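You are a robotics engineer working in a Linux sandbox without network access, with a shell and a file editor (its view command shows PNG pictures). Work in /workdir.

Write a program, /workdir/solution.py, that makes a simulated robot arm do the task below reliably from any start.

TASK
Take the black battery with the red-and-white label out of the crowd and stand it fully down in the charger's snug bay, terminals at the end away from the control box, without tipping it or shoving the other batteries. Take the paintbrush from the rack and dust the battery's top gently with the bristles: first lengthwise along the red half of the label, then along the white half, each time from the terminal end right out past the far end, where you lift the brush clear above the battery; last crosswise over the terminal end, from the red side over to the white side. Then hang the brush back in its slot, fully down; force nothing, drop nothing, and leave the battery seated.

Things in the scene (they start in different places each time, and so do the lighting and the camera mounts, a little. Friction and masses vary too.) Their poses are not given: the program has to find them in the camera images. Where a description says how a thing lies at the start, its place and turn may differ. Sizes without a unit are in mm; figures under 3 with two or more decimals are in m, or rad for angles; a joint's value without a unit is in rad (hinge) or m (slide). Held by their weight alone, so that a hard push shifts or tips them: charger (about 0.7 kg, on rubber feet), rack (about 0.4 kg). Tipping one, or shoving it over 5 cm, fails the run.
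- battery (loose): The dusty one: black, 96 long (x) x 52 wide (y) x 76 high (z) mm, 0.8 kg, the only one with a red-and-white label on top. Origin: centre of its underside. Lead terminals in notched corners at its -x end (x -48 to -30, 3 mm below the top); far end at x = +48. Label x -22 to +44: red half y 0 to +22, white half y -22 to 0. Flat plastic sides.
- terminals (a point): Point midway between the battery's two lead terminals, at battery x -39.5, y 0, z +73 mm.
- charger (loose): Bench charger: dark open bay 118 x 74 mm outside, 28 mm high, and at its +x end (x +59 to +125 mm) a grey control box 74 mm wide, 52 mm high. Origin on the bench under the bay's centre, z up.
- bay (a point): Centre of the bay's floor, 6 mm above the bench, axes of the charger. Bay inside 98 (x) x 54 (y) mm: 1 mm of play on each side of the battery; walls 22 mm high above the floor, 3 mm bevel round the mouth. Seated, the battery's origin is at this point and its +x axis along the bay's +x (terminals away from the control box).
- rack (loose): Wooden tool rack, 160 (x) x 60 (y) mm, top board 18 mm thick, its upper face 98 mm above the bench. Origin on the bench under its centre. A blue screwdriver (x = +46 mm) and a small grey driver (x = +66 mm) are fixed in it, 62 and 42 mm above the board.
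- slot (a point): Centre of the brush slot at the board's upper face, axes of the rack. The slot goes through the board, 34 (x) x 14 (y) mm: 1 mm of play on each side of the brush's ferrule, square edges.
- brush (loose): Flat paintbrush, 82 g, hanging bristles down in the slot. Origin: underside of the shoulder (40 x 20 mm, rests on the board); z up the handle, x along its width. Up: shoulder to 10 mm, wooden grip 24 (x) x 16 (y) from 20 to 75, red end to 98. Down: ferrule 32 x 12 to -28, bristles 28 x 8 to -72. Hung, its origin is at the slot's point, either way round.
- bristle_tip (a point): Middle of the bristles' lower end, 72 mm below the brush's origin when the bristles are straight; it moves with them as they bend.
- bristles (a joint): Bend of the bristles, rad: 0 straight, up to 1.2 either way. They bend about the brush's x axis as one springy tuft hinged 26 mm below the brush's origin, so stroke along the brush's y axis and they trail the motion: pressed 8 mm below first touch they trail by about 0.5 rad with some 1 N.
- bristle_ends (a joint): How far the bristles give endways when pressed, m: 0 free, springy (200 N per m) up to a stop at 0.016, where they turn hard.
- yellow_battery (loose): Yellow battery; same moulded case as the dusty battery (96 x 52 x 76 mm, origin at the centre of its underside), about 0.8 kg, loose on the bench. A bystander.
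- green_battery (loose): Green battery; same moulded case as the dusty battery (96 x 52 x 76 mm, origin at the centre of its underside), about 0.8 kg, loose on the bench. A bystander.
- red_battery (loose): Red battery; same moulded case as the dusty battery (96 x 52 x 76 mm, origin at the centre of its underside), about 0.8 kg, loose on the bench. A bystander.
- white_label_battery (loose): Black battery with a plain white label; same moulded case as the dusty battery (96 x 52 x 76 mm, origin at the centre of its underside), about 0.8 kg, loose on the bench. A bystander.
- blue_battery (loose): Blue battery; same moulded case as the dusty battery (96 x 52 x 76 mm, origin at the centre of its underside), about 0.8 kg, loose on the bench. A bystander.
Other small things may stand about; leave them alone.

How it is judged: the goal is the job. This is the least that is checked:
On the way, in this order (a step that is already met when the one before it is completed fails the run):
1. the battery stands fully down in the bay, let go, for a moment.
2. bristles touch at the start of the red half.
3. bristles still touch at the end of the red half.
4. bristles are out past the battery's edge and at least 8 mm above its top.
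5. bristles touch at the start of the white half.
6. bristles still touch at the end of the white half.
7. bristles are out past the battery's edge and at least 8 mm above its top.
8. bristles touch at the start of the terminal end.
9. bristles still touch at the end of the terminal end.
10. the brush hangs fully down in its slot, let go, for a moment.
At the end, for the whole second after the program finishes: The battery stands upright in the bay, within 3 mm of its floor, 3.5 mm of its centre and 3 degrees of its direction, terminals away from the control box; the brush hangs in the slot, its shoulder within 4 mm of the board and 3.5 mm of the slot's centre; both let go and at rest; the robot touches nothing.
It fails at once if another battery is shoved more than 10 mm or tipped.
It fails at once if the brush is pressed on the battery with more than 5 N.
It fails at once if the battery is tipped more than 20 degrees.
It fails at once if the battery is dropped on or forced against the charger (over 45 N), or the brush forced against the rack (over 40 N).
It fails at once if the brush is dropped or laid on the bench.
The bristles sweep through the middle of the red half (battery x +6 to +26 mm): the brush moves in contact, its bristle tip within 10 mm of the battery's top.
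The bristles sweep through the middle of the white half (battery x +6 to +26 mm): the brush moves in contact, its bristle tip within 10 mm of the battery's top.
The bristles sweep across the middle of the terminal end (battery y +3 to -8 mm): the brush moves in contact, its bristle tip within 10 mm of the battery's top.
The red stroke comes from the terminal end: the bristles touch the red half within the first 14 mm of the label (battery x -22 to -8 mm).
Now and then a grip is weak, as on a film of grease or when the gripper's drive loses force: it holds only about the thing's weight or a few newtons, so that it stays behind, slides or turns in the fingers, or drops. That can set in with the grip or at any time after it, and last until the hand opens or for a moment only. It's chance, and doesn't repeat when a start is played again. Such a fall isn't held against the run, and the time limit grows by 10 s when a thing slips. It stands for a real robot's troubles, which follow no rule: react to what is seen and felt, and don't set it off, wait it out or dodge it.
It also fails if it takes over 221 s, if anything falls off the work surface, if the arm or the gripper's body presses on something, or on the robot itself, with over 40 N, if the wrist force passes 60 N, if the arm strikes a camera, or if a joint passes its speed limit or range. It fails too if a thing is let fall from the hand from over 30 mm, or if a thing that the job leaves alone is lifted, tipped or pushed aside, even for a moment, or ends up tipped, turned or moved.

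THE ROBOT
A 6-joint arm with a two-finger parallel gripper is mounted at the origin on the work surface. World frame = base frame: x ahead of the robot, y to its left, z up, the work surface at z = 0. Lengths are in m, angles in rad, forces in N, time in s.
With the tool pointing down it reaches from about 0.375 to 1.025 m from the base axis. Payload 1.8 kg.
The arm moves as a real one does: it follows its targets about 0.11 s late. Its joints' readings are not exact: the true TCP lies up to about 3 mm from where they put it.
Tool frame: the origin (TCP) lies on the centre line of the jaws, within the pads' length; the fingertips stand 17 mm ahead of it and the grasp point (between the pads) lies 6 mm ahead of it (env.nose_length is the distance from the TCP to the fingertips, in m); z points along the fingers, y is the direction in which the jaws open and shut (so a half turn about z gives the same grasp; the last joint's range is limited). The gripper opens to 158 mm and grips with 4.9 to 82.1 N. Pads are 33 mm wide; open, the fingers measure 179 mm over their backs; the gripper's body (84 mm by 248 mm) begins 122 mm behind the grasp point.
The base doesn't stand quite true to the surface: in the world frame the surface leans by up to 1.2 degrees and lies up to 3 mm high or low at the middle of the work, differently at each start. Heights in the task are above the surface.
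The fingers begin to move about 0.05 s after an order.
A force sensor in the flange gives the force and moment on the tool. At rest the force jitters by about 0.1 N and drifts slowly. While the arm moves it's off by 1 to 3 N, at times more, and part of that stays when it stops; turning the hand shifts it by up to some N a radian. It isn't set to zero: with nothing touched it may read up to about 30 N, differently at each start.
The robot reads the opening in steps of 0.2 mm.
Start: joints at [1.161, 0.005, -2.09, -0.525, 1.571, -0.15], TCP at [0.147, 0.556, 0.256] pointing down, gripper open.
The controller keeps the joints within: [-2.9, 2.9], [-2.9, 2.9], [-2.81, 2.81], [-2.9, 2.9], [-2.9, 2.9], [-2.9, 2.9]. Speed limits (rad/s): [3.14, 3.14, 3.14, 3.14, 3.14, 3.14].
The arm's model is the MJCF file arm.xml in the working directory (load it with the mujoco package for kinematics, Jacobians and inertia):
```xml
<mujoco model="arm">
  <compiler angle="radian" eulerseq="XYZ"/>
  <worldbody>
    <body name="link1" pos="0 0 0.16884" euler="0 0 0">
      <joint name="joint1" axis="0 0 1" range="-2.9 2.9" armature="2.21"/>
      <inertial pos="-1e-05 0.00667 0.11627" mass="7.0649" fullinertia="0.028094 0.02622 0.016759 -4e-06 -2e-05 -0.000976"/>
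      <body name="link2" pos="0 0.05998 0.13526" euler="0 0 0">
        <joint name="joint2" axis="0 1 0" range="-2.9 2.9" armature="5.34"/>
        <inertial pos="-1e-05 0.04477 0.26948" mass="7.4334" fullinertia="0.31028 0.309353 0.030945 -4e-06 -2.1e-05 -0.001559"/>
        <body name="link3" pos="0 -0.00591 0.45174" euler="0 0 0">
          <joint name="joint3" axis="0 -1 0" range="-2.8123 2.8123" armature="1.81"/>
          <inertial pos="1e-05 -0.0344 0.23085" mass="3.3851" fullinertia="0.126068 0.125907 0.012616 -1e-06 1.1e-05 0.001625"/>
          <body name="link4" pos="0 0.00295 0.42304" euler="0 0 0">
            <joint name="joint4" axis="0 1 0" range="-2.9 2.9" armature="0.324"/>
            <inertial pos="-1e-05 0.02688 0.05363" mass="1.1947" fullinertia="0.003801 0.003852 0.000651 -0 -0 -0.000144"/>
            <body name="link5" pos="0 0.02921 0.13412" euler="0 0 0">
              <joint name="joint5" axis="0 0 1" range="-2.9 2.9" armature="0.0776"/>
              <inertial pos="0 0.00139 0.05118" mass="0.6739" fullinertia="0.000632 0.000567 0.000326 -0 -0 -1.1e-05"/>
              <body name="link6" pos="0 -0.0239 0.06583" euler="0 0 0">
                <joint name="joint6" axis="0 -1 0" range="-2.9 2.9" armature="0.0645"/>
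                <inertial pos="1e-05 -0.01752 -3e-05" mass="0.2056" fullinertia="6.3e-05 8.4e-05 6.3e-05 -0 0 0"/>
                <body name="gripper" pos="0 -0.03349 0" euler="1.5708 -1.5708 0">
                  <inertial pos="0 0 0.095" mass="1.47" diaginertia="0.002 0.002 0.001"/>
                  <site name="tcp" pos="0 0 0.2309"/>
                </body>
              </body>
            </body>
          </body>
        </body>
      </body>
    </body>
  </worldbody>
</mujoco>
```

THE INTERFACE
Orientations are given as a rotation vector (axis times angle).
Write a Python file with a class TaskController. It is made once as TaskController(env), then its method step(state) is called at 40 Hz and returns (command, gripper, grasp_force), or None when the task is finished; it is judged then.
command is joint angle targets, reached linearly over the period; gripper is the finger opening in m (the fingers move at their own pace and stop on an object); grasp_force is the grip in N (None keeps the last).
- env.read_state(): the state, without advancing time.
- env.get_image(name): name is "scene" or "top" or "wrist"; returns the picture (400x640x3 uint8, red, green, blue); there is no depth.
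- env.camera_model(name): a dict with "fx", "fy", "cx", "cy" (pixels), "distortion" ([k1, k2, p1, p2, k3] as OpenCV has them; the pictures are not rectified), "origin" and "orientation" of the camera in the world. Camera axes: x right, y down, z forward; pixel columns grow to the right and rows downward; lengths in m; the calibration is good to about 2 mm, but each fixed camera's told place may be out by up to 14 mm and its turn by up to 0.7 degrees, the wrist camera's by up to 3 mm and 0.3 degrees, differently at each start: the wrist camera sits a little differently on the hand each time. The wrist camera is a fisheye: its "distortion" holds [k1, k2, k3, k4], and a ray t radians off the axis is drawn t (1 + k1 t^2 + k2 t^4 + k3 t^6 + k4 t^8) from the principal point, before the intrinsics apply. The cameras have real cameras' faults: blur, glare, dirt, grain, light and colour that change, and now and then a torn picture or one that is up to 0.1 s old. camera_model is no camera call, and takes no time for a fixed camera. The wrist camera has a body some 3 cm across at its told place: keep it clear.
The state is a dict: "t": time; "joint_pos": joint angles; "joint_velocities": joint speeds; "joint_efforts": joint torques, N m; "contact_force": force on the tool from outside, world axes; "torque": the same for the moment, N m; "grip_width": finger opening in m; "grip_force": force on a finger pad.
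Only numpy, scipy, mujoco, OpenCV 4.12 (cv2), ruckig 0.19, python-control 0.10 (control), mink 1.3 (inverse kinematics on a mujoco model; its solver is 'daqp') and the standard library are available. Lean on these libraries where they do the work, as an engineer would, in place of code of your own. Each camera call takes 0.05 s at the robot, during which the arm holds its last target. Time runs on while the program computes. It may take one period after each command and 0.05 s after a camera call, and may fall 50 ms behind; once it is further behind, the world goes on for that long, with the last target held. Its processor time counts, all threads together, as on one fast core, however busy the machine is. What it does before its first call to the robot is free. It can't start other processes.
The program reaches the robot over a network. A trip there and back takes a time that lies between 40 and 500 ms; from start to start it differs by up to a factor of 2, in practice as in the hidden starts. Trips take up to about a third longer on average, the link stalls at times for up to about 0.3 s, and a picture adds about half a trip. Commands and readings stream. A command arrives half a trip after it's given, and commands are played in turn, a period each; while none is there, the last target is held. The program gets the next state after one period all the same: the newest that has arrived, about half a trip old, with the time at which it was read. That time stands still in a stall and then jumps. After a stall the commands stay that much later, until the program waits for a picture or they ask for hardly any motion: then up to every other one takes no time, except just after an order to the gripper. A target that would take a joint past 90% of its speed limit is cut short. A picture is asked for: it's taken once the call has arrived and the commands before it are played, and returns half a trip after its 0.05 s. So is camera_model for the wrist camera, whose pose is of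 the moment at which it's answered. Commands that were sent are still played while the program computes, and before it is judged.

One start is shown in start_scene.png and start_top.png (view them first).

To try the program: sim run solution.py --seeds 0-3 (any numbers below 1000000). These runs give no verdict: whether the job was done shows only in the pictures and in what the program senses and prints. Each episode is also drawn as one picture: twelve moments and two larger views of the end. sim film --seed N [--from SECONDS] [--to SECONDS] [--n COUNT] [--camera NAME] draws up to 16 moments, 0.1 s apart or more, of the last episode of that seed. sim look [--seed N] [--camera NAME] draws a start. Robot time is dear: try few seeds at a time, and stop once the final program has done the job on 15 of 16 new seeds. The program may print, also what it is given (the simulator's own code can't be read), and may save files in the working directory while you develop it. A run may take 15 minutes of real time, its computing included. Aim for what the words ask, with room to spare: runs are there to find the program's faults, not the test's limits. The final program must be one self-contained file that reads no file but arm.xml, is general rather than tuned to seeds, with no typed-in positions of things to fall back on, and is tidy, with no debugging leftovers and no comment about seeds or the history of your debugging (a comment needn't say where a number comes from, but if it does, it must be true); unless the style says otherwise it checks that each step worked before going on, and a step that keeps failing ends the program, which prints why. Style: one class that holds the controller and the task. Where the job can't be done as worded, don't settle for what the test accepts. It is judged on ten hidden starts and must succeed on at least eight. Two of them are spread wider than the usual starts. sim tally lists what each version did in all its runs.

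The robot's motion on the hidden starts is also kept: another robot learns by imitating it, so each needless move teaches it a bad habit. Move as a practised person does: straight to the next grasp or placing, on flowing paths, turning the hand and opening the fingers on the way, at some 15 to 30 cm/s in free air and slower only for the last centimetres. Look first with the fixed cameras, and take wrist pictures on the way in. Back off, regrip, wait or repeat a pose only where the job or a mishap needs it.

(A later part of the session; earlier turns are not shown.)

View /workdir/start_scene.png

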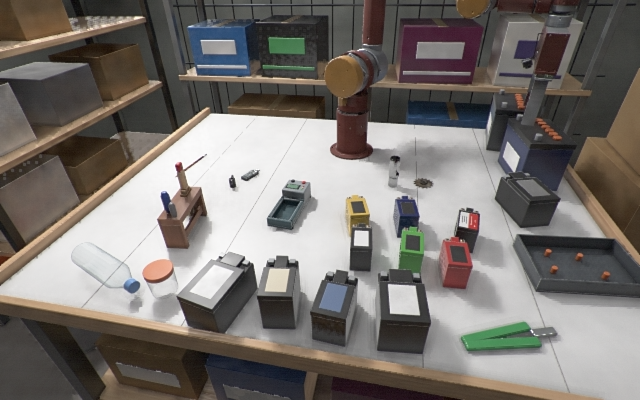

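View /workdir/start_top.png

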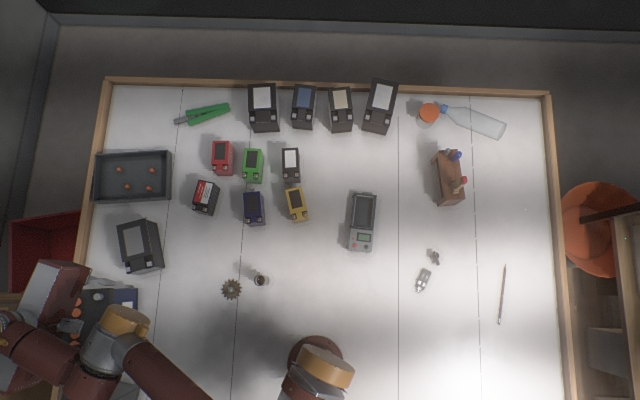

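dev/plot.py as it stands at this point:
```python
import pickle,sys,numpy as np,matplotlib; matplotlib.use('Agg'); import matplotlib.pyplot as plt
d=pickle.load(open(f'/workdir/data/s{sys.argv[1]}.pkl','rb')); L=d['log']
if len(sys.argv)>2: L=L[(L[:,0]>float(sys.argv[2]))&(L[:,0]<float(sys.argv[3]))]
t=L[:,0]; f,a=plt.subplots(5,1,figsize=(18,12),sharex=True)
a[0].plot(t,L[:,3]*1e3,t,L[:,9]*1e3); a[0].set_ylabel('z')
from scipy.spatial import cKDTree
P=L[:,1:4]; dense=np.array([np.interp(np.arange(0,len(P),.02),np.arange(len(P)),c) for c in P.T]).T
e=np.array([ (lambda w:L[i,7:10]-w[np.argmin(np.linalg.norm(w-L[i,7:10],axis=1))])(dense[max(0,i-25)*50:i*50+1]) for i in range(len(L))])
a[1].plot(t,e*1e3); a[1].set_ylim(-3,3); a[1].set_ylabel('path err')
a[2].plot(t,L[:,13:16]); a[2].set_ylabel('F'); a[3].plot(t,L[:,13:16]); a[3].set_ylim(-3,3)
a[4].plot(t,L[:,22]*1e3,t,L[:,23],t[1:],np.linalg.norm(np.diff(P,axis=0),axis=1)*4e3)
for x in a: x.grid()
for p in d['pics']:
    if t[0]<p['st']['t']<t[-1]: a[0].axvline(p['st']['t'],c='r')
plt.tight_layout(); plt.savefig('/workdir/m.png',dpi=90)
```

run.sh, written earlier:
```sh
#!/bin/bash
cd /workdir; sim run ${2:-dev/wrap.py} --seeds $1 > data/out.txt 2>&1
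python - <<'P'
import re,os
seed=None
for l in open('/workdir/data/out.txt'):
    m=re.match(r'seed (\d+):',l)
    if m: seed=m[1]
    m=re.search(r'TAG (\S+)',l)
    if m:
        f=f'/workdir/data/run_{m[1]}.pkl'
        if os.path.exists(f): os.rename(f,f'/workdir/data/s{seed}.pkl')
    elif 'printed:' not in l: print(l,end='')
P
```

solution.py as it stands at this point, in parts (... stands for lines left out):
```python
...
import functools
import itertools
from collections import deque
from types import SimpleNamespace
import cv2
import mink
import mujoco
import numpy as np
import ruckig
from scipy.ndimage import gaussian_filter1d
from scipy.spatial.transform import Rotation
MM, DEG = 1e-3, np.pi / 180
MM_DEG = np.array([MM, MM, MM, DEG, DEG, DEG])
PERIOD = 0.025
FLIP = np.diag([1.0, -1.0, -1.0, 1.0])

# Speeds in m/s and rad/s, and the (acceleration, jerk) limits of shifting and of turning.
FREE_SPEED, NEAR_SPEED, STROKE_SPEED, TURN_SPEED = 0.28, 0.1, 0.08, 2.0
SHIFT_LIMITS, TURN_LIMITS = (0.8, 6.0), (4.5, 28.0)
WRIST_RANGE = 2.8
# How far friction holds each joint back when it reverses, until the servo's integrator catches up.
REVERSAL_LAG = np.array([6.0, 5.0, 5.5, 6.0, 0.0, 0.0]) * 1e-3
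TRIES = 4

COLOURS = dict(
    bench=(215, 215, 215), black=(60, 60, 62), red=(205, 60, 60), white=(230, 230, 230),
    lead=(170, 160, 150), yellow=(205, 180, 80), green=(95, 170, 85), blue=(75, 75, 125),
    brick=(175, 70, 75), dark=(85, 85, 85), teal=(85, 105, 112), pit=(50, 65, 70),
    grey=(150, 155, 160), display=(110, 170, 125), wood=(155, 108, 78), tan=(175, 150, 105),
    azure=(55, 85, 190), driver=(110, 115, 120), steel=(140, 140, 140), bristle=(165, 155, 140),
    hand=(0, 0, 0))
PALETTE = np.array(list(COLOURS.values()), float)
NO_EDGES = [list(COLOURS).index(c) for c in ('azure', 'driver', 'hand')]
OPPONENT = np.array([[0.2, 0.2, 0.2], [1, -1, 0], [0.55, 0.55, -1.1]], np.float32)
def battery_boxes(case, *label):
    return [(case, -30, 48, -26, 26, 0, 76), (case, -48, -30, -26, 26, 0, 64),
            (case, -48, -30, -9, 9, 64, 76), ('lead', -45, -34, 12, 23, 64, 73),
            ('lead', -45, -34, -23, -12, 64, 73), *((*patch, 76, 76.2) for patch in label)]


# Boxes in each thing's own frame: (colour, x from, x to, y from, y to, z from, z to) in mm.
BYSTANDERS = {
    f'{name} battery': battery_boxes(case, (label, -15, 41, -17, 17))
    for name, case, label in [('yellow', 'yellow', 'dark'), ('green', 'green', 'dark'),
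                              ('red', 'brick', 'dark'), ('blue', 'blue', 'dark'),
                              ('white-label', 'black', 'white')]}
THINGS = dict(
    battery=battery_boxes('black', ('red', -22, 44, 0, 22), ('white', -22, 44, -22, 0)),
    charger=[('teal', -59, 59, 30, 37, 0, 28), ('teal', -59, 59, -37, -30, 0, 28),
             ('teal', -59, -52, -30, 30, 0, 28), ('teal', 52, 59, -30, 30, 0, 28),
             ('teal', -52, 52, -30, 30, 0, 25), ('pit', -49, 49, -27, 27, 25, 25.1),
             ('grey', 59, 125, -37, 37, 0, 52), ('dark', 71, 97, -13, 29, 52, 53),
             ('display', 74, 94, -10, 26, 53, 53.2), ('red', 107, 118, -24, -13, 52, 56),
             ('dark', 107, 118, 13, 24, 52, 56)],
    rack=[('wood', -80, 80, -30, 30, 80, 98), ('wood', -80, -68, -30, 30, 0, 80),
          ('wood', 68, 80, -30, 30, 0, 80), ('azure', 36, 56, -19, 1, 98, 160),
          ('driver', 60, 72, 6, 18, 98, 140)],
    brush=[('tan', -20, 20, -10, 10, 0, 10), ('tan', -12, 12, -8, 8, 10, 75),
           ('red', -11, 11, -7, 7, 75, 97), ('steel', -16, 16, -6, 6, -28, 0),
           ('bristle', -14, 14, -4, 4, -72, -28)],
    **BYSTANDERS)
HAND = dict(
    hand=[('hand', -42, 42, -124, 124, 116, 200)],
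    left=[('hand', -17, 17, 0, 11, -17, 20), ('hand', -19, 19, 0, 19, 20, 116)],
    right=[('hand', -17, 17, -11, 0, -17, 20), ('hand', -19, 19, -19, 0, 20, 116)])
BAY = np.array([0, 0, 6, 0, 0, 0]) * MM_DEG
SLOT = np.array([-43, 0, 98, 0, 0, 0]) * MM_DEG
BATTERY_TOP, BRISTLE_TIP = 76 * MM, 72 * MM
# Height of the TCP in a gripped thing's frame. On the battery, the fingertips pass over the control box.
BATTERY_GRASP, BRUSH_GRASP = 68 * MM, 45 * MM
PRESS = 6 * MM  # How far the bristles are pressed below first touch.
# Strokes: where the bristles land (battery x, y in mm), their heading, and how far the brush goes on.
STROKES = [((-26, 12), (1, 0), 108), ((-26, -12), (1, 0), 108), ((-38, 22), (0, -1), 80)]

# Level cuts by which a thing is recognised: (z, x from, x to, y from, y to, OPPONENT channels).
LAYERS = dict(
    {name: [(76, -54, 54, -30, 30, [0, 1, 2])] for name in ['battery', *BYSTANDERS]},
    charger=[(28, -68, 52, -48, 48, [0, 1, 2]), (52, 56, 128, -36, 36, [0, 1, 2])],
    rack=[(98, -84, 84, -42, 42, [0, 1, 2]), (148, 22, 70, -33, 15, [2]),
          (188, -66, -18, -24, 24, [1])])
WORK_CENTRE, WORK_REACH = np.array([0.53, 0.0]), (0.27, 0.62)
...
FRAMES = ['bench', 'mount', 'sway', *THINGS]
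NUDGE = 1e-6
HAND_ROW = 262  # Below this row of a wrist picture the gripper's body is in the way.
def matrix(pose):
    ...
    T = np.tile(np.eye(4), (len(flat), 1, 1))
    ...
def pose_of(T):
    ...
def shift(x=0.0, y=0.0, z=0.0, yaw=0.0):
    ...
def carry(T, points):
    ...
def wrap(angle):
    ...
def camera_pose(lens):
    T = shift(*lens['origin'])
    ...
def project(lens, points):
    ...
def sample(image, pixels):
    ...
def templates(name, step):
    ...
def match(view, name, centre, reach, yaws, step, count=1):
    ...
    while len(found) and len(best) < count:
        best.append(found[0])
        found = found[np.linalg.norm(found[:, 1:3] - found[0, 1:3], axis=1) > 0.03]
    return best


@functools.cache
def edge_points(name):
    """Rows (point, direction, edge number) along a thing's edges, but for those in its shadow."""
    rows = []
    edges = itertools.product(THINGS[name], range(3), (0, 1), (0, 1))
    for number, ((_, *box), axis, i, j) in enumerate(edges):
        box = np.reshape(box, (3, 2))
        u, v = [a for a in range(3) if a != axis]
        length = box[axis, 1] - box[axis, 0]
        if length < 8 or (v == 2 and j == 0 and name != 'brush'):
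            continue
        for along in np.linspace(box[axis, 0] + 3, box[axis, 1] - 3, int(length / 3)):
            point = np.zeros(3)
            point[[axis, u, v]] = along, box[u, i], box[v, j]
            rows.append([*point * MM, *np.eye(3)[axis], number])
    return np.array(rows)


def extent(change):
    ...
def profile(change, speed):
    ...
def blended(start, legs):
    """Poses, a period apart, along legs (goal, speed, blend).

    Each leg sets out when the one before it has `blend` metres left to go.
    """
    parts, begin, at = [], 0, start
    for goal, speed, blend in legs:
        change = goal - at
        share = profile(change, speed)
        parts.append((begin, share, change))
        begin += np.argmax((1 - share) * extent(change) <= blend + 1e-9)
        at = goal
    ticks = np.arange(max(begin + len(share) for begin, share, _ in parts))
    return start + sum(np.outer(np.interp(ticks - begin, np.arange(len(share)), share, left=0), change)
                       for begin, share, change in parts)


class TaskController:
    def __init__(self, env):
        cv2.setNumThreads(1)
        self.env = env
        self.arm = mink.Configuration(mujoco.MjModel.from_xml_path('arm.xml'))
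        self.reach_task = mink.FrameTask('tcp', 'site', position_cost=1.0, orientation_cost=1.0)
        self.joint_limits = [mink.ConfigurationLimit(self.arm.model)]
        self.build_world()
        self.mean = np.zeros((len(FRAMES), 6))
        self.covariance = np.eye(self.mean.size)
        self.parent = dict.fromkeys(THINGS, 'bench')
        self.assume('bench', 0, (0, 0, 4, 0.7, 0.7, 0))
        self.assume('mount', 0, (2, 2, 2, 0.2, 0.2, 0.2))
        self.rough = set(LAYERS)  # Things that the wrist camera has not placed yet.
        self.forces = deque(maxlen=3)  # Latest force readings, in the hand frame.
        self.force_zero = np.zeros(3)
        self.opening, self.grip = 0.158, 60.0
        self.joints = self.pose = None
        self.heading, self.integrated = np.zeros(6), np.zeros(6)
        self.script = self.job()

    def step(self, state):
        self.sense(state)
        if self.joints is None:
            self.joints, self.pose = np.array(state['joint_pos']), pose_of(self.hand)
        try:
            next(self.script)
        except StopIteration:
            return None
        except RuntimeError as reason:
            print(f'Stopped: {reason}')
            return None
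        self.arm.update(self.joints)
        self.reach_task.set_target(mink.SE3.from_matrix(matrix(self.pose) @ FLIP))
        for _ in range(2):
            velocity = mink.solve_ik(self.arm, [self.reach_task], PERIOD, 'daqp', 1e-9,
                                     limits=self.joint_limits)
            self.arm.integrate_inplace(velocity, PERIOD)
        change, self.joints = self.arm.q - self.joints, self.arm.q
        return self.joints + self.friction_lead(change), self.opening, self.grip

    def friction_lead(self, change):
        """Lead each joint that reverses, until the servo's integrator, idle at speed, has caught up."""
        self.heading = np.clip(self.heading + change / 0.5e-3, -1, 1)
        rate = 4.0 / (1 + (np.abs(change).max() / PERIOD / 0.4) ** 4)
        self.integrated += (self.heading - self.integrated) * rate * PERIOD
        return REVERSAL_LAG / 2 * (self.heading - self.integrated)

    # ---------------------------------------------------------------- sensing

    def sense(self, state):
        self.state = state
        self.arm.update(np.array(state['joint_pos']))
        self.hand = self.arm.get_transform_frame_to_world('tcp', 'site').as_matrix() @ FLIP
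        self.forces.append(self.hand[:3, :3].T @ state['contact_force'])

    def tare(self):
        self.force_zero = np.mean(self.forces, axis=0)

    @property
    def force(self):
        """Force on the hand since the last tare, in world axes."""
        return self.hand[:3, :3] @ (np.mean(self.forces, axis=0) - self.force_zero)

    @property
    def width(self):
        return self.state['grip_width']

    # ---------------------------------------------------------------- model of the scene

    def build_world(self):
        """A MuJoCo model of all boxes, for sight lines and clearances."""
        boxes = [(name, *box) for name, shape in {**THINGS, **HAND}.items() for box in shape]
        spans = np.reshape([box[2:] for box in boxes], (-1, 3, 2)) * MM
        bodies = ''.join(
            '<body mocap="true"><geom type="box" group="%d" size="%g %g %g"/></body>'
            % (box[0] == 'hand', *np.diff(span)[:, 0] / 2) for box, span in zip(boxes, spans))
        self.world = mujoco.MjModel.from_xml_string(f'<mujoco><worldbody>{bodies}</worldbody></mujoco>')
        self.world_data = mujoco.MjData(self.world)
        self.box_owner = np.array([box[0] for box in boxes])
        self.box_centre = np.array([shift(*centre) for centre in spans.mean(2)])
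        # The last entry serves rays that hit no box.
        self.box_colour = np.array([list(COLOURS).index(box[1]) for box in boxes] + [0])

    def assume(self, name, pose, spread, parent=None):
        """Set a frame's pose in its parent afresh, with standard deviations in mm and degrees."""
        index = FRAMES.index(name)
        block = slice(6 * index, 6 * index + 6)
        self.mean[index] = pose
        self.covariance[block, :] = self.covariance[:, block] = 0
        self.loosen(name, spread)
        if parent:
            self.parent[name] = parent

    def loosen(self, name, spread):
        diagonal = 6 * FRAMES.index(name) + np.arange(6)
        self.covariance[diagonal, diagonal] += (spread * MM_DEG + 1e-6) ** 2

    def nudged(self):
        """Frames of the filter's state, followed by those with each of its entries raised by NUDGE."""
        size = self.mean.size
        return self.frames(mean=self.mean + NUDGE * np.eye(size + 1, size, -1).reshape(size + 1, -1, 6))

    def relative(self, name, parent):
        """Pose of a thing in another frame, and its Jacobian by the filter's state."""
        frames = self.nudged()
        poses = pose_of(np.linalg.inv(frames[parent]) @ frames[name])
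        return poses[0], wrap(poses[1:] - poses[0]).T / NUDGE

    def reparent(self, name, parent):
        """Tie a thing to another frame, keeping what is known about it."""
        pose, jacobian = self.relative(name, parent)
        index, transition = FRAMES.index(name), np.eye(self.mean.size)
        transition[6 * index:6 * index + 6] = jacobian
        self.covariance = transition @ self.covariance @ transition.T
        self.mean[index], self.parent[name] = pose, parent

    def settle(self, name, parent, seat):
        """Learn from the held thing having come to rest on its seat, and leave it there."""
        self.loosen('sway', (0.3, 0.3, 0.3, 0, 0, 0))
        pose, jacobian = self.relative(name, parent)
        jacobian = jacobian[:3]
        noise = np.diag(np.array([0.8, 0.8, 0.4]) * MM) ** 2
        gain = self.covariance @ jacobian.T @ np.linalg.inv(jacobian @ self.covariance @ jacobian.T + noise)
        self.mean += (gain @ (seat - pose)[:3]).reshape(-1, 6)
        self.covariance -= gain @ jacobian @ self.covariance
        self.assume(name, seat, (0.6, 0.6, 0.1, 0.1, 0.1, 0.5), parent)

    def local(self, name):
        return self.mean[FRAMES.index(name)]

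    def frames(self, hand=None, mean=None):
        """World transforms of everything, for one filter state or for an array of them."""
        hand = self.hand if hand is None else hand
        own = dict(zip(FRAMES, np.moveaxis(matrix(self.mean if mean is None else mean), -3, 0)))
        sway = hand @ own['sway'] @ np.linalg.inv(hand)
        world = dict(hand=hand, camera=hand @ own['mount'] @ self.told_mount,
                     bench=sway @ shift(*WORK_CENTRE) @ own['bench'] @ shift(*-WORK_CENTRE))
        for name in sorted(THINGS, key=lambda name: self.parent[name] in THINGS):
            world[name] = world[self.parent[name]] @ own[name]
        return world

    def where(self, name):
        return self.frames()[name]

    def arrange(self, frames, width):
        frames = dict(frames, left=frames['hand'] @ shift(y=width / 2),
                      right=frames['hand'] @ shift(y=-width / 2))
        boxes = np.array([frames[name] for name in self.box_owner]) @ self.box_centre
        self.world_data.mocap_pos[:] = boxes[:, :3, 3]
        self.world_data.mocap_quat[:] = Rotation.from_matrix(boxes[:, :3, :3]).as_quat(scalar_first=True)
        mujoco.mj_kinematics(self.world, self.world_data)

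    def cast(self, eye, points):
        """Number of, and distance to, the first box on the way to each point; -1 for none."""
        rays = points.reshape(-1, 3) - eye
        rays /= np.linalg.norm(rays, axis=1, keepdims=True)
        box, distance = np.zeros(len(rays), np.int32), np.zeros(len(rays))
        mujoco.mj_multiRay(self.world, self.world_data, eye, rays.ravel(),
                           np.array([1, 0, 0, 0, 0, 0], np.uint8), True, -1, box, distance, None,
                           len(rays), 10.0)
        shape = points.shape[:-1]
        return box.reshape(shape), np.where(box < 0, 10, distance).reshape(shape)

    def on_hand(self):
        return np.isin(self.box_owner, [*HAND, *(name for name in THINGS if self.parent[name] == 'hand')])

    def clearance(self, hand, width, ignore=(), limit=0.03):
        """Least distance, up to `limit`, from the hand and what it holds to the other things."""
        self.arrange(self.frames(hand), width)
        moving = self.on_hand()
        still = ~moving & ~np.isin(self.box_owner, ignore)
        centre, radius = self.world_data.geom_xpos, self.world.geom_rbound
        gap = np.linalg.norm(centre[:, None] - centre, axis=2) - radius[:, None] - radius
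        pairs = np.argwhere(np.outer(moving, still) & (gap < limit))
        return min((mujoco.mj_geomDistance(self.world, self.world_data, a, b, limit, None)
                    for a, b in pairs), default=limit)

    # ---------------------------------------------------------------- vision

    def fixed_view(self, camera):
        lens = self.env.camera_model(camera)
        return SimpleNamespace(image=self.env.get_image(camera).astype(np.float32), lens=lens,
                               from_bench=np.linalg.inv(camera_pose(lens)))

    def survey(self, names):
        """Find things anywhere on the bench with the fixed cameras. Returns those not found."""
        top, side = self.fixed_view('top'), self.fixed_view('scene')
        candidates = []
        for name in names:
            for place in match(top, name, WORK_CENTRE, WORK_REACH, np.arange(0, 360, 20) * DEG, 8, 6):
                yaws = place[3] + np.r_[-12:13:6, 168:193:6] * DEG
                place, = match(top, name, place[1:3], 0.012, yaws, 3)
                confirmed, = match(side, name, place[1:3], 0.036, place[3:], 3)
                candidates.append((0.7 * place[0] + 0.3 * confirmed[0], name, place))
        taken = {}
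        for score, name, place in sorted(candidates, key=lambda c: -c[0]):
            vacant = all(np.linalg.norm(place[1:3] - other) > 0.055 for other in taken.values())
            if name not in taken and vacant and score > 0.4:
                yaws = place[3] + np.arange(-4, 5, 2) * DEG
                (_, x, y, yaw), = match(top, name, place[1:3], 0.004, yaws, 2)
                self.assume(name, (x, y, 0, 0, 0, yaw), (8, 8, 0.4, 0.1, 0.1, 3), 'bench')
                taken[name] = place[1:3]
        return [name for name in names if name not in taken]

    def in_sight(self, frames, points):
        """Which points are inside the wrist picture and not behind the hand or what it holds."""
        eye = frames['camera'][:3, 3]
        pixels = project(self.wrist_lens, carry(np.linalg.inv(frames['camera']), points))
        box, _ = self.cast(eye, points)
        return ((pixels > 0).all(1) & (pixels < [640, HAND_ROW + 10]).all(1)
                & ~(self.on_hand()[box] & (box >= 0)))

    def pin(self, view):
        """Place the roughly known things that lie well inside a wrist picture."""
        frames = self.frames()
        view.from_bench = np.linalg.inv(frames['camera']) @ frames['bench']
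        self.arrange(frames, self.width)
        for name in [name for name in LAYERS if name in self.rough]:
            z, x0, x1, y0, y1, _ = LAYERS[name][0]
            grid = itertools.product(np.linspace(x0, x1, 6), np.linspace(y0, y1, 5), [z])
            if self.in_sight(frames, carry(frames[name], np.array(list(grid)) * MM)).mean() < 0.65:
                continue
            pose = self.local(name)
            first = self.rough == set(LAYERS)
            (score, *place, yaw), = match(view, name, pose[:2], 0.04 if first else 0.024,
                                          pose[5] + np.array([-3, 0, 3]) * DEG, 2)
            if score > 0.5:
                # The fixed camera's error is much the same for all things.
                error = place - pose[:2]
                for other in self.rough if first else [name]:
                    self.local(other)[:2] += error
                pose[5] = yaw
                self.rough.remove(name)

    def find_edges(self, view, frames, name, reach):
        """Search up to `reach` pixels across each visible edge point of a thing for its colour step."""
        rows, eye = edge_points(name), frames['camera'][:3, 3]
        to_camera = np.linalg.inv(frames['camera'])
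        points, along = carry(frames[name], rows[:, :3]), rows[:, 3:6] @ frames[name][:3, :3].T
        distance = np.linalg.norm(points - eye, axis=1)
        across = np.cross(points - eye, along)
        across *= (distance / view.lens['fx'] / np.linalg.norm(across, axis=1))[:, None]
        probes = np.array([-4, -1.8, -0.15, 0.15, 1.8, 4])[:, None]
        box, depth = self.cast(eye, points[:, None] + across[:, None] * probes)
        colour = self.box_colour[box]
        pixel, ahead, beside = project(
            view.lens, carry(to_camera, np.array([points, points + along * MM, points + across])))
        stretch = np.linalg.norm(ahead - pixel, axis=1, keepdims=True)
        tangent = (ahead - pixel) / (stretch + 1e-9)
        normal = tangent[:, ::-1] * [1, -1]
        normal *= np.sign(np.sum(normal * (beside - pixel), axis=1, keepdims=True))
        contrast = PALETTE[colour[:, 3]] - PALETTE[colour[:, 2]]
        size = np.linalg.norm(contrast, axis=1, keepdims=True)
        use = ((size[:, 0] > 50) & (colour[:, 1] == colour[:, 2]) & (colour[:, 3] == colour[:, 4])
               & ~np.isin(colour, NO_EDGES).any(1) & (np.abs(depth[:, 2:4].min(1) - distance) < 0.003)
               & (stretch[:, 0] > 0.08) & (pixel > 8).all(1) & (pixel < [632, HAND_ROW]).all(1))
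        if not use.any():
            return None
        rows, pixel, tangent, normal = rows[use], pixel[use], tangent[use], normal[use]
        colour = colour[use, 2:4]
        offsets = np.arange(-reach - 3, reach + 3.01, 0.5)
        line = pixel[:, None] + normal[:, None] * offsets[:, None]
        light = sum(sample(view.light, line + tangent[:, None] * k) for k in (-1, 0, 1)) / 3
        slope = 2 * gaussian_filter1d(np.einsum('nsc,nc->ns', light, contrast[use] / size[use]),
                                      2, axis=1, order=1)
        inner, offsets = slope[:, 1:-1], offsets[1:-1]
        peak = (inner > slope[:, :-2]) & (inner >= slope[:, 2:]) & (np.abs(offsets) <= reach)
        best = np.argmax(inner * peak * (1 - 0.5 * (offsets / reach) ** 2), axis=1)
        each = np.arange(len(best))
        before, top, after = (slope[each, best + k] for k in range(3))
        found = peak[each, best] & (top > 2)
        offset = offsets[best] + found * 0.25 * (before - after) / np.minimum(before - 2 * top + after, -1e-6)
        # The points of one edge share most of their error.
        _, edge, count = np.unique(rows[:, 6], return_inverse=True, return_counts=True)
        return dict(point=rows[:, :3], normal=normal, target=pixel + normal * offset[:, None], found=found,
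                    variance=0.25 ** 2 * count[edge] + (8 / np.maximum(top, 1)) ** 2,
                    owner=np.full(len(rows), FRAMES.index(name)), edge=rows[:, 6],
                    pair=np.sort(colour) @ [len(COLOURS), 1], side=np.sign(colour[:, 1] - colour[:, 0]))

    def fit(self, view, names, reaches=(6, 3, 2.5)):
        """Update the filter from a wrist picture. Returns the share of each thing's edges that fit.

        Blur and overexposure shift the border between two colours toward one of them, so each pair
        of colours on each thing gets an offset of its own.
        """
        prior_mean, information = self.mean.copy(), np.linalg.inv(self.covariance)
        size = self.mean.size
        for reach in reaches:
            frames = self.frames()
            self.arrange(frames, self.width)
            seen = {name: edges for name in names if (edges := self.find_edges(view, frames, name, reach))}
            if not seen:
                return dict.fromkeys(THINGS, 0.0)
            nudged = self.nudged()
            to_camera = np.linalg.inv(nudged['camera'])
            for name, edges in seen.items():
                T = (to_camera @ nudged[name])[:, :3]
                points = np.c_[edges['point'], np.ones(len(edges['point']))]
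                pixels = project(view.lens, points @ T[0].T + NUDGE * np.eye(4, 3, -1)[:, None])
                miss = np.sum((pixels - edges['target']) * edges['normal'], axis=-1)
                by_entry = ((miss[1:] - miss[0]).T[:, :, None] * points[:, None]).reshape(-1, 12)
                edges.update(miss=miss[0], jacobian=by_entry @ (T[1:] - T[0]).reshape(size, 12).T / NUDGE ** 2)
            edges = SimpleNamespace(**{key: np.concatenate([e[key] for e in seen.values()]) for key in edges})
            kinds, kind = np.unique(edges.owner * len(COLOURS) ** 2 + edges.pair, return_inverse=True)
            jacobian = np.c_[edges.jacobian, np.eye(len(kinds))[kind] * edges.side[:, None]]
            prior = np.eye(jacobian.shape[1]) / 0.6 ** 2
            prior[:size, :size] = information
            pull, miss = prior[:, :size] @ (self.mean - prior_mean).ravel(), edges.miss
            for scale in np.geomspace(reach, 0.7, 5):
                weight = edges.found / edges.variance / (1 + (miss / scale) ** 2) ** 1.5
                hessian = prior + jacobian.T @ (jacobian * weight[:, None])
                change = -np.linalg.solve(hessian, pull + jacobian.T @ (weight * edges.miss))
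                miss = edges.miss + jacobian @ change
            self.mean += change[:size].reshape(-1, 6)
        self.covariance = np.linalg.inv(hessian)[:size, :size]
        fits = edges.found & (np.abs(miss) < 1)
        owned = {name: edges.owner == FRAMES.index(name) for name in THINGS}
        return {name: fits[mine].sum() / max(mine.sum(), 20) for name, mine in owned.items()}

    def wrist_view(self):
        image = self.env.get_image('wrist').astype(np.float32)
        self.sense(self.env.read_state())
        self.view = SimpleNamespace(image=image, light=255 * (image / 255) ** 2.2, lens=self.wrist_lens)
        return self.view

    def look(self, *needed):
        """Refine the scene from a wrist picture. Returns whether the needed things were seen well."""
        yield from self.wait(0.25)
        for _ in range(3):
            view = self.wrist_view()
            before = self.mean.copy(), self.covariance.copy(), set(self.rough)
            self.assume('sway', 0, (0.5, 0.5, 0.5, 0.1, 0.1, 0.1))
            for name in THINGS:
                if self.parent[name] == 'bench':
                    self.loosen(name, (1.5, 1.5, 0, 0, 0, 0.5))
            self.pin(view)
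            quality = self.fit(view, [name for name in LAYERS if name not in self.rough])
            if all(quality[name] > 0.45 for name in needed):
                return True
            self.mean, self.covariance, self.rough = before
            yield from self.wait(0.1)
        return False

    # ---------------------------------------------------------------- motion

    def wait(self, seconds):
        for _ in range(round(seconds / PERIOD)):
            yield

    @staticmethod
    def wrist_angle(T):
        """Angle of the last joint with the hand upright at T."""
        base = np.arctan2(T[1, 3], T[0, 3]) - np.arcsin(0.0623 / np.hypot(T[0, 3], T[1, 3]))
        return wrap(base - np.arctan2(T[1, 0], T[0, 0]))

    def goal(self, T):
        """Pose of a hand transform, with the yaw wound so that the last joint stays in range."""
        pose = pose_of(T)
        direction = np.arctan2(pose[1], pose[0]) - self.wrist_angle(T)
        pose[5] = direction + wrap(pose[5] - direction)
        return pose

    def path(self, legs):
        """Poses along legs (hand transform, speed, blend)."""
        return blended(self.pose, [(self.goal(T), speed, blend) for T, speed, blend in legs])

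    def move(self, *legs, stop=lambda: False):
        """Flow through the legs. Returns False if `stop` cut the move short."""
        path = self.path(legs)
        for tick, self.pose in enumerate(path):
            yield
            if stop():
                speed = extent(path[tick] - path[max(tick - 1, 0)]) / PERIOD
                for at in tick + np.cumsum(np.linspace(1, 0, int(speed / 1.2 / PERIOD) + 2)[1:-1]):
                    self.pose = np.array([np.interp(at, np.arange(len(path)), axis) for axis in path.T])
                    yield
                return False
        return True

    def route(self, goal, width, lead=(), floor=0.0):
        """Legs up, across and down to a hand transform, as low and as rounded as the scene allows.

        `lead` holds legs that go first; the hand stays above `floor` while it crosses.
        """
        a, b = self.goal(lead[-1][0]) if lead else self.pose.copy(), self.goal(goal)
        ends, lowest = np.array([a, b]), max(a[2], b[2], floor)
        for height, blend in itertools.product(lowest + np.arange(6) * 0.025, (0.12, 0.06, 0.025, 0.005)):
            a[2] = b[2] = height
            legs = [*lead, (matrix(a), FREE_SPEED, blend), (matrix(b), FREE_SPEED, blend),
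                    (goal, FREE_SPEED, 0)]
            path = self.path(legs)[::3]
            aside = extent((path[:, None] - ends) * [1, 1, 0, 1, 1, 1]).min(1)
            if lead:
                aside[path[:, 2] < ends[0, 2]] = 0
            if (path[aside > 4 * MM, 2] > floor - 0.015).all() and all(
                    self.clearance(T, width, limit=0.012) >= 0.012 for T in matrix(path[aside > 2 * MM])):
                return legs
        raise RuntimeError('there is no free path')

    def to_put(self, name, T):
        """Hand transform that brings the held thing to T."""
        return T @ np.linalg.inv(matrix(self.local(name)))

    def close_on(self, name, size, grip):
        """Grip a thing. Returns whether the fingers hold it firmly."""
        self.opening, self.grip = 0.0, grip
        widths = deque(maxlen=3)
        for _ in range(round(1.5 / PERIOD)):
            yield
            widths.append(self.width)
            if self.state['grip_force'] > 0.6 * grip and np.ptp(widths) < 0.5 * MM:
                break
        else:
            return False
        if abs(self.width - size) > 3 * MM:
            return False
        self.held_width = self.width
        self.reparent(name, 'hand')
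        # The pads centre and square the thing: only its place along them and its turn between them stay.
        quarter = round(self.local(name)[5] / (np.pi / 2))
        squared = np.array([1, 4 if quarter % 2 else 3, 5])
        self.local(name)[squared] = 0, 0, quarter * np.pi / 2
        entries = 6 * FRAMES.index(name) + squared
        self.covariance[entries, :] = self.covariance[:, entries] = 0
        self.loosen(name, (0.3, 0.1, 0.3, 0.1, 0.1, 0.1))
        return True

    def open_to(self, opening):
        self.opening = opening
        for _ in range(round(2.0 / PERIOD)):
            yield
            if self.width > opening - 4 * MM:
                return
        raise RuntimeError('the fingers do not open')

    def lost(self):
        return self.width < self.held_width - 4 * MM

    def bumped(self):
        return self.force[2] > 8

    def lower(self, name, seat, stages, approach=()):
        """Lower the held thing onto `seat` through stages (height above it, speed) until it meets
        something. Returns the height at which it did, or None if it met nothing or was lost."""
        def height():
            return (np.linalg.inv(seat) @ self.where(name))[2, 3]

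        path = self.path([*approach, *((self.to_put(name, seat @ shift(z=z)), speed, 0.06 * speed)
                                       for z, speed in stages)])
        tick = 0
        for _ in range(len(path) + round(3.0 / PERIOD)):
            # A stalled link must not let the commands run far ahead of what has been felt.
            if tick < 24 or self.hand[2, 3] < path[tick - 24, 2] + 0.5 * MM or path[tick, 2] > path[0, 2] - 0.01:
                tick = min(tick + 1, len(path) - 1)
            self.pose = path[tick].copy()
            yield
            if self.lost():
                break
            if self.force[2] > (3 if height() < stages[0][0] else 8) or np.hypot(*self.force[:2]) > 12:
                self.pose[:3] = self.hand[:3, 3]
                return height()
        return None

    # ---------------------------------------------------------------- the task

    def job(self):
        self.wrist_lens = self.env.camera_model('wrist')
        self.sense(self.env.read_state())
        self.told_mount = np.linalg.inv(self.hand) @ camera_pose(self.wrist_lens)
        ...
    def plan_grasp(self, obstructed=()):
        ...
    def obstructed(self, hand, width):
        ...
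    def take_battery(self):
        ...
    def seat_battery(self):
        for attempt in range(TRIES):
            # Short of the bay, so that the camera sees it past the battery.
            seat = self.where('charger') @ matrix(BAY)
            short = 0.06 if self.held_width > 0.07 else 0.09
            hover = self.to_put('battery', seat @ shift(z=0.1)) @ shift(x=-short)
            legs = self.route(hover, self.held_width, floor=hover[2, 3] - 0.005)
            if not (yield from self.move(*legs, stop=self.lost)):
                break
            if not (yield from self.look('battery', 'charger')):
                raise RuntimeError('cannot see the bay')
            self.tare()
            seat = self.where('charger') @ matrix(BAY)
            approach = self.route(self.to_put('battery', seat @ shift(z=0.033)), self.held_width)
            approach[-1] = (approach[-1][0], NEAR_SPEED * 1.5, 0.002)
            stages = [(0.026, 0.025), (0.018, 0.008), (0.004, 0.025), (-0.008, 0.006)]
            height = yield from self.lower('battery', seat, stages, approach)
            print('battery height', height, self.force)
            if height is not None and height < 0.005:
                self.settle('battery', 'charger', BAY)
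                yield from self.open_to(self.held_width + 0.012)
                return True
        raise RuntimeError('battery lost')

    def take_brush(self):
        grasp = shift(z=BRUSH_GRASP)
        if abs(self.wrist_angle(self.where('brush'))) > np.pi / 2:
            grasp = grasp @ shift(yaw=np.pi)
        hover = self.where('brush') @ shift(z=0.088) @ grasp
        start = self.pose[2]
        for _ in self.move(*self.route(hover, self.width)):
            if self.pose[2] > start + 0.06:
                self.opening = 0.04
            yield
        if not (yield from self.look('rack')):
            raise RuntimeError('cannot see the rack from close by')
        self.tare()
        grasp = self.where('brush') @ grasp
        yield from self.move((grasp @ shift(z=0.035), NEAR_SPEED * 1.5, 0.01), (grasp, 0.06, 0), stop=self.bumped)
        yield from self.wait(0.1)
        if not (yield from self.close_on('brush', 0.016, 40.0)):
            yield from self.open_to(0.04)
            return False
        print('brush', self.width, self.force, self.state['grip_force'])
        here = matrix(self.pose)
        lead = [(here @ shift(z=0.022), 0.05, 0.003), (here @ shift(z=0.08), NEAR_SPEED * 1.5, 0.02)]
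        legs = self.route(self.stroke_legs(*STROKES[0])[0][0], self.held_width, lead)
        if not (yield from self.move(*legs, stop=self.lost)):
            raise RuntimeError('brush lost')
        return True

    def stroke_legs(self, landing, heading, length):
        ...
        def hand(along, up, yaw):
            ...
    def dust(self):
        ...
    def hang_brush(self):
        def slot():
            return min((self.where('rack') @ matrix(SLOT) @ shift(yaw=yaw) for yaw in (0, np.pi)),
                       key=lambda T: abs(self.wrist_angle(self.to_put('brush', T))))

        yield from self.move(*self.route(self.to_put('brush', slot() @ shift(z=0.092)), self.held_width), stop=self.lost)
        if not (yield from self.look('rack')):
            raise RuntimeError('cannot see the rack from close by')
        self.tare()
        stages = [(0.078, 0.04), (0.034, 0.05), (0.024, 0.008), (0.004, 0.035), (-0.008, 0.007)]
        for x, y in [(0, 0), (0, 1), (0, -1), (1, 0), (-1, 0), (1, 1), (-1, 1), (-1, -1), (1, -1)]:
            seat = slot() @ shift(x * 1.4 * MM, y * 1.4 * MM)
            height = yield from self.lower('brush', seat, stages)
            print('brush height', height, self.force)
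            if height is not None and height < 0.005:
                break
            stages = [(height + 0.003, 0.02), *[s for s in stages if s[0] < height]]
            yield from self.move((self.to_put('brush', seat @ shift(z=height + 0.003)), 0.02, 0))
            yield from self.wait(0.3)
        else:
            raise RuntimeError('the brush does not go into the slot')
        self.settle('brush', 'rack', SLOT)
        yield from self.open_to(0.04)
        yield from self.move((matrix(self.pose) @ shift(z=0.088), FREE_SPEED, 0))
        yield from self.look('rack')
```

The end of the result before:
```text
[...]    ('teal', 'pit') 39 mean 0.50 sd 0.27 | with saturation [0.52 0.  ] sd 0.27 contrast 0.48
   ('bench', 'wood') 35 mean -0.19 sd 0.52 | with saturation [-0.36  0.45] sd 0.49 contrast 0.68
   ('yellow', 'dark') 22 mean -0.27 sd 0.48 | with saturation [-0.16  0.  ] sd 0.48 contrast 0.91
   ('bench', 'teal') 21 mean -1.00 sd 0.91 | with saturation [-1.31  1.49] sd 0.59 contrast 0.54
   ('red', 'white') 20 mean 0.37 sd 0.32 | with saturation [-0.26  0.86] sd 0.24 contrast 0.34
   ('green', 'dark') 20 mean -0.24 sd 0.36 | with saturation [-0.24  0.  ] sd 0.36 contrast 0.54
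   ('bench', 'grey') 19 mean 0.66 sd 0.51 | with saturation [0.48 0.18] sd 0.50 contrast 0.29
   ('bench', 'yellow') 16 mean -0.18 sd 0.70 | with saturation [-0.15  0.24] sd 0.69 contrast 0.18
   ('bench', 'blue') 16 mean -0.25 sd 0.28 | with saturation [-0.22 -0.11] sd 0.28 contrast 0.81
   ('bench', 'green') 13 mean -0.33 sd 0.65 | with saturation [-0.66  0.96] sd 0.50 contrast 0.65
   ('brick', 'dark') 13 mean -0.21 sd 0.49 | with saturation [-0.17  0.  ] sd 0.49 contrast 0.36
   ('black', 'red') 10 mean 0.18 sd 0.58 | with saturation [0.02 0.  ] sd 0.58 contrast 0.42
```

```bash
cd /workdir; cat > dev/ed.py <<'E'
class Ed:
    def __init__(s,f='/workdir/solution.py'): s.f=f; s.s=open(f).read()
    def rep(s,a,b):
        assert s.s.count(a)==1,(s.s.count(a),a); s.s=s.s.replace(a,b)
    def between(s,a,b,new):
        assert s.s.count(a)==1,(s.s.count(a),a)
        i=s.s.index(a); j=s.s.index(b,i) if b else len(s.s); s.s=s.s[:i]+new+s.s[j:]
    def save(s): open(s.f,'w').write(s.s)
E
cd dev; python - <<'E'
from ed import Ed
e=Ed(); rep,between=e.rep,e.between
rep("('pit', -49, 49, -27, 27,","('pit', -48.5, 48.5, -26.5, 26.5,")
rep("68 * MM, 45 * MM","70 * MM, 45 * MM")
rep("def edge_points(name):","def edge_points(name, held):")
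rep("along a thing's edges, but for those in its shadow.","along a thing's edges; lower ones only if it is held.")
rep("(v == 2 and j == 0 and name != 'brush')","(v == 2 and j == 0 and (not held or box[2, 0] > 0 and name == 'battery'))")
rep("rows, eye = edge_points(name), ","rows, eye = edge_points(name, self.parent[name] == 'hand'), ")
between("        # The points of one edge share","owner=np.full",'''        # An overexposed side spills over the edge.
        ends = sample(view.image, line[each, best + 1][:, None] + normal[:, None] * [[-3], [3]]).min(2)
        offset += 0.6 * np.diff(np.clip((ends - 225) / 30, 0, 1))[:, 0]
        # The points of one edge share most of their error, which shadows make larger against the bench.
        _, edge, count = np.unique(rows[:, 6], return_inverse=True, return_counts=True)
        shared = np.where(colour.min(1) == 0, 0.4 if name == 'rack' else 0.65, 0.35)
        return dict(point=rows[:, :3], normal=normal, target=pixel + normal * offset[:, None], found=found,
                    variance=shared ** 2 * count[edge] + (8 / np.maximum(top, 1)) ** 2,
                    ''')
rep("/ 0.6 ** 2","/ 0.5 ** 2")
rep("(8, 8, 0.4, 0.1, 0.1, 3), 'bench')","(8, 8, 3 if name in BYSTANDERS else 0.4, 0.1, 0.1, 3), 'bench')")
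rep("(0, 0, 4, 0.7, 0.7, 0)","(0, 0, 2.5, 0.5, 0.5, 0)")
rep("(2, 2, 2, 0.2, 0.2, 0.2)","(1.5, 1.5, 1.5, 0.15, 0.15, 0.15)")
between("        self.forces = deque","        self.opening, self.grip = 0.158",'''        self.wrenches = deque(maxlen=3)  # Latest readings of force and moment.
        self.wrench_zero = np.zeros(6)
''')
between("        self.forces.append","    @property\n    def width",'''        self.wrenches.append(np.r_[state['contact_force'], state['torque']])

    def tare(self):
        self.wrench_zero = np.mean(self.wrenches, axis=0)

    @property
    def wrench(self):
        """Change of the force, and of the moment about the flange, since the last tare."""
        return np.mean(self.wrenches, axis=0) - self.wrench_zero

''')
e.s=e.s.replace("self.force[2]","self.wrench[2]").replace("self.force[:2]","self.wrench[:2]").replace("self.force)","self.wrench)").replace("self.force,","self.wrench,")
rep("tick < 24 or self.hand[2, 3] < path[tick - 24, 2] + 0.5 * MM","tick < 20 or self.hand[2, 3] < path[tick - 20, 2] + 0.3 * MM")
rep("if self.wrench[2] > (3 if","if self.wrench[2] > (2.5 if")
rep("    # ---------------------------------------------------------------- the task",'''    def ease_off(self, name, depth):
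        """Take the load off a held thing that has caught on something. Returns where it pressed,
        as (x, y) in the plane z = depth of its own frame."""
        plane = self.where(name) @ shift(z=depth)
        lever = (self.hand @ shift(z=FLANGE))[:3, 3] - plane[:3, 3]
        total = np.zeros(6)
        for _ in self.move((shift(z=1.5 * MM) @ matrix(self.pose), 0.02, 0)):
            total += self.wrench * max(self.wrench[2], 0)
            yield
        for _ in self.wait(1.0):
            if self.wrench[2] < 1.5:
                break
            total += self.wrench * self.wrench[2]
            yield
        force, moment = plane[:3, :3].T @ total[:3], plane[:3, :3].T @ (total[3:] + np.cross(lever, total[:3]))
        return np.array([-moment[1], moment[0]]) / max(force[2], 1e-6)

    # ---------------------------------------------------------------- the task''')
rep("WRIST_RANGE = 2.8\n","WRIST_RANGE = 2.8\nFLANGE = 0.2309  # Height of the force sensor above the TCP.\n")
between("            stages = [(0.026, 0.025)","    def take_brush",'''            stages = [(0.0235, 0.025), (0.0175, 0.005), (0.003, 0.022), (-0.008, 0.005)]
            for _ in range(6):
                height = yield from self.lower('battery', seat, stages, approach)
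                print('battery height', height, self.wrench)
                if height is None:
                    break
                if height < 0.004:
                    self.settle('battery', 'charger', BAY)
                    yield from self.open_to(self.held_width + 0.012)
                    return True
                # Caught on the bevel, the higher the further off: move away from the side that pressed.
                side = (yield from self.ease_off('battery', 0)) / [0.048, 0.026]
                step = np.clip(height - 0.018, 0.8 * MM, 1.6 * MM)
                print('side', side)
                seat = seat @ shift(*-step * np.sign(side) * (np.abs(side) > min(0.5, 0.9 * np.abs(side).max())))
                approach = []
                stages = [(height + 1.5 * MM, 0.01), (height - 2 * MM, 0.005),
                          *(stage for stage in stages if stage[0] < height - 2 * MM)]
        raise RuntimeError('battery lost')

''')
rep("[(0.078, 0.04), (0.034, 0.05), (0.024, 0.008), (0.004, 0.035), (-0.008, 0.007)]","[(0.078, 0.04), (0.031, 0.05), (0.025, 0.006), (0.003, 0.035), (-0.008, 0.006)]")
rep("""            yield from self.move((self.to_put('brush', seat @ shift(z=height + 0.003)), 0.02, 0))
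            yield from self.wait(0.3)
""","""            print('side', (yield from self.ease_off('brush', -0.028)) * 1e3)
""")
rep("stages = [(height + 0.003, 0.02), *[s for s in stages if s[0] < height]]","stages = [(height + 0.0015, 0.01), *[s for s in stages if s[0] < height]]")
e.save()
w=Ed('/workdir/dev/wrap.py'); w.rep("s.force,","s.wrench[:3],"); w.save()
E
cd ..; dev/run.sh 1-2 && python dev/plot.py 1
```

View /workdir/m.png

```text
seed 1: stopped at 0.67 s: the program stopped with an error, or used up its computing time (0.67 s)
  peaks (forces smoothed over 0.04 s; joint_speed as a share of its limit): {'wrist_N': 0.29, 'joint_speed': 0.0}
    Traceback (most recent call last):
      File "/workdir/dev/wrap.py", line 18, in step
        try: r=super().step(st)
               ~~~~~~~~~~~~^^^^
      File "/workdir/solution.py", line 286, in step
        next(self.script)
        ~~~~^^^^^^^^^^^^^
      File "/workdir/solution.py", line 753, in job
        missing = [name for name in self.survey(list(LAYERS)) if name not in BYSTANDERS]
                                    ~~~~~~~~~~~^^^^^^^^^^^^^^
      File "/workdir/solution.py", line 450, in survey
        for place in match(top, name, WORK_CENTRE, WORK_REACH, np.arange(0, 360, 20) * DEG, 8, 6):
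                     ~~~~~^^^^^^^^^^^^^^^^^^^^^^^^^^^^^^^^^^^^^^^^^^^^^^^^^^^^^^^^^^^^^^^^^^^^^^^
      File "/workdir/solution.py", line 190, in match
        for layer, plan, template in zip(LAYERS[name], plans, templates(name, step)):
                                                              ~~~~~~~~~^^^^^^^^^^^^
      File "/workdir/solution.py", line 167, in templates
        plan[slice(*rows), slice(*columns)] = COLOURS[colour]
        ~~~~^^^^^^^^^^^^^^^^^^^^^^^^^^^^^^^
    TypeError: slice indices must be integers or None or have an __index__ method
seed 2: stopped at 0.68 s: the program stopped with an error, or used up its computing time (0.68 s)
  peaks (forces smoothed over 0.04 s; joint_speed as a share of its limit): {'wrist_N': 0.33, 'joint_speed': 0.0}
    Traceback (most recent call last):
      File "/workdir/dev/wrap.py", line 18, in step
        try: r=super().step(st)
               ~~~~~~~~~~~~^^^^
      File "/workdir/solution.py", line 286, in step
        next(self.script)
        ~~~~^^^^^^^^^^^^^
      File "/workdir/solution.py", line 753, in job
        missing = [name for name in self.survey(list(LAYERS)) if name not in BYSTANDERS]
                                    ~~~~~~~~~~~^^^^^^^^^^^^^^
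      File "/workdir/solution.py", line 450, in survey
        for place in match(top, name, WORK_CENTRE, WORK_REACH, np.arange(0, 360, 20) * DEG, 8, 6):
                     ~~~~~^^^^^^^^^^^^^^^^^^^^^^^^^^^^^^^^^^^^^^^^^^^^^^^^^^^^^^^^^^^^^^^^^^^^^^^
      File "/workdir/solution.py", line 190, in match
        for layer, plan, template in zip(LAYERS[name], plans, templates(name, step)):
                                                              ~~~~~~~~~^^^^^^^^^^^^
      File "/workdir/solution.py", line 167, in templates
        plan[slice(*rows), slice(*columns)] = COLOURS[colour]
        ~~~~^^^^^^^^^^^^^^^^^^^^^^^^^^^^^^^
    TypeError: slice indices must be integers or None or have an __index__ method
2 run
Traceback (most recent call last):
  File "/workdir/dev/plot.py", line 4, in <module>
    t=L[:,0]; f,a=plt.subplots(5,1,figsize=(18,12),sharex=True)
      ~^^^^^
IndexError: too many indices for array: array is 1-dimensional, but 2 were indexed
```

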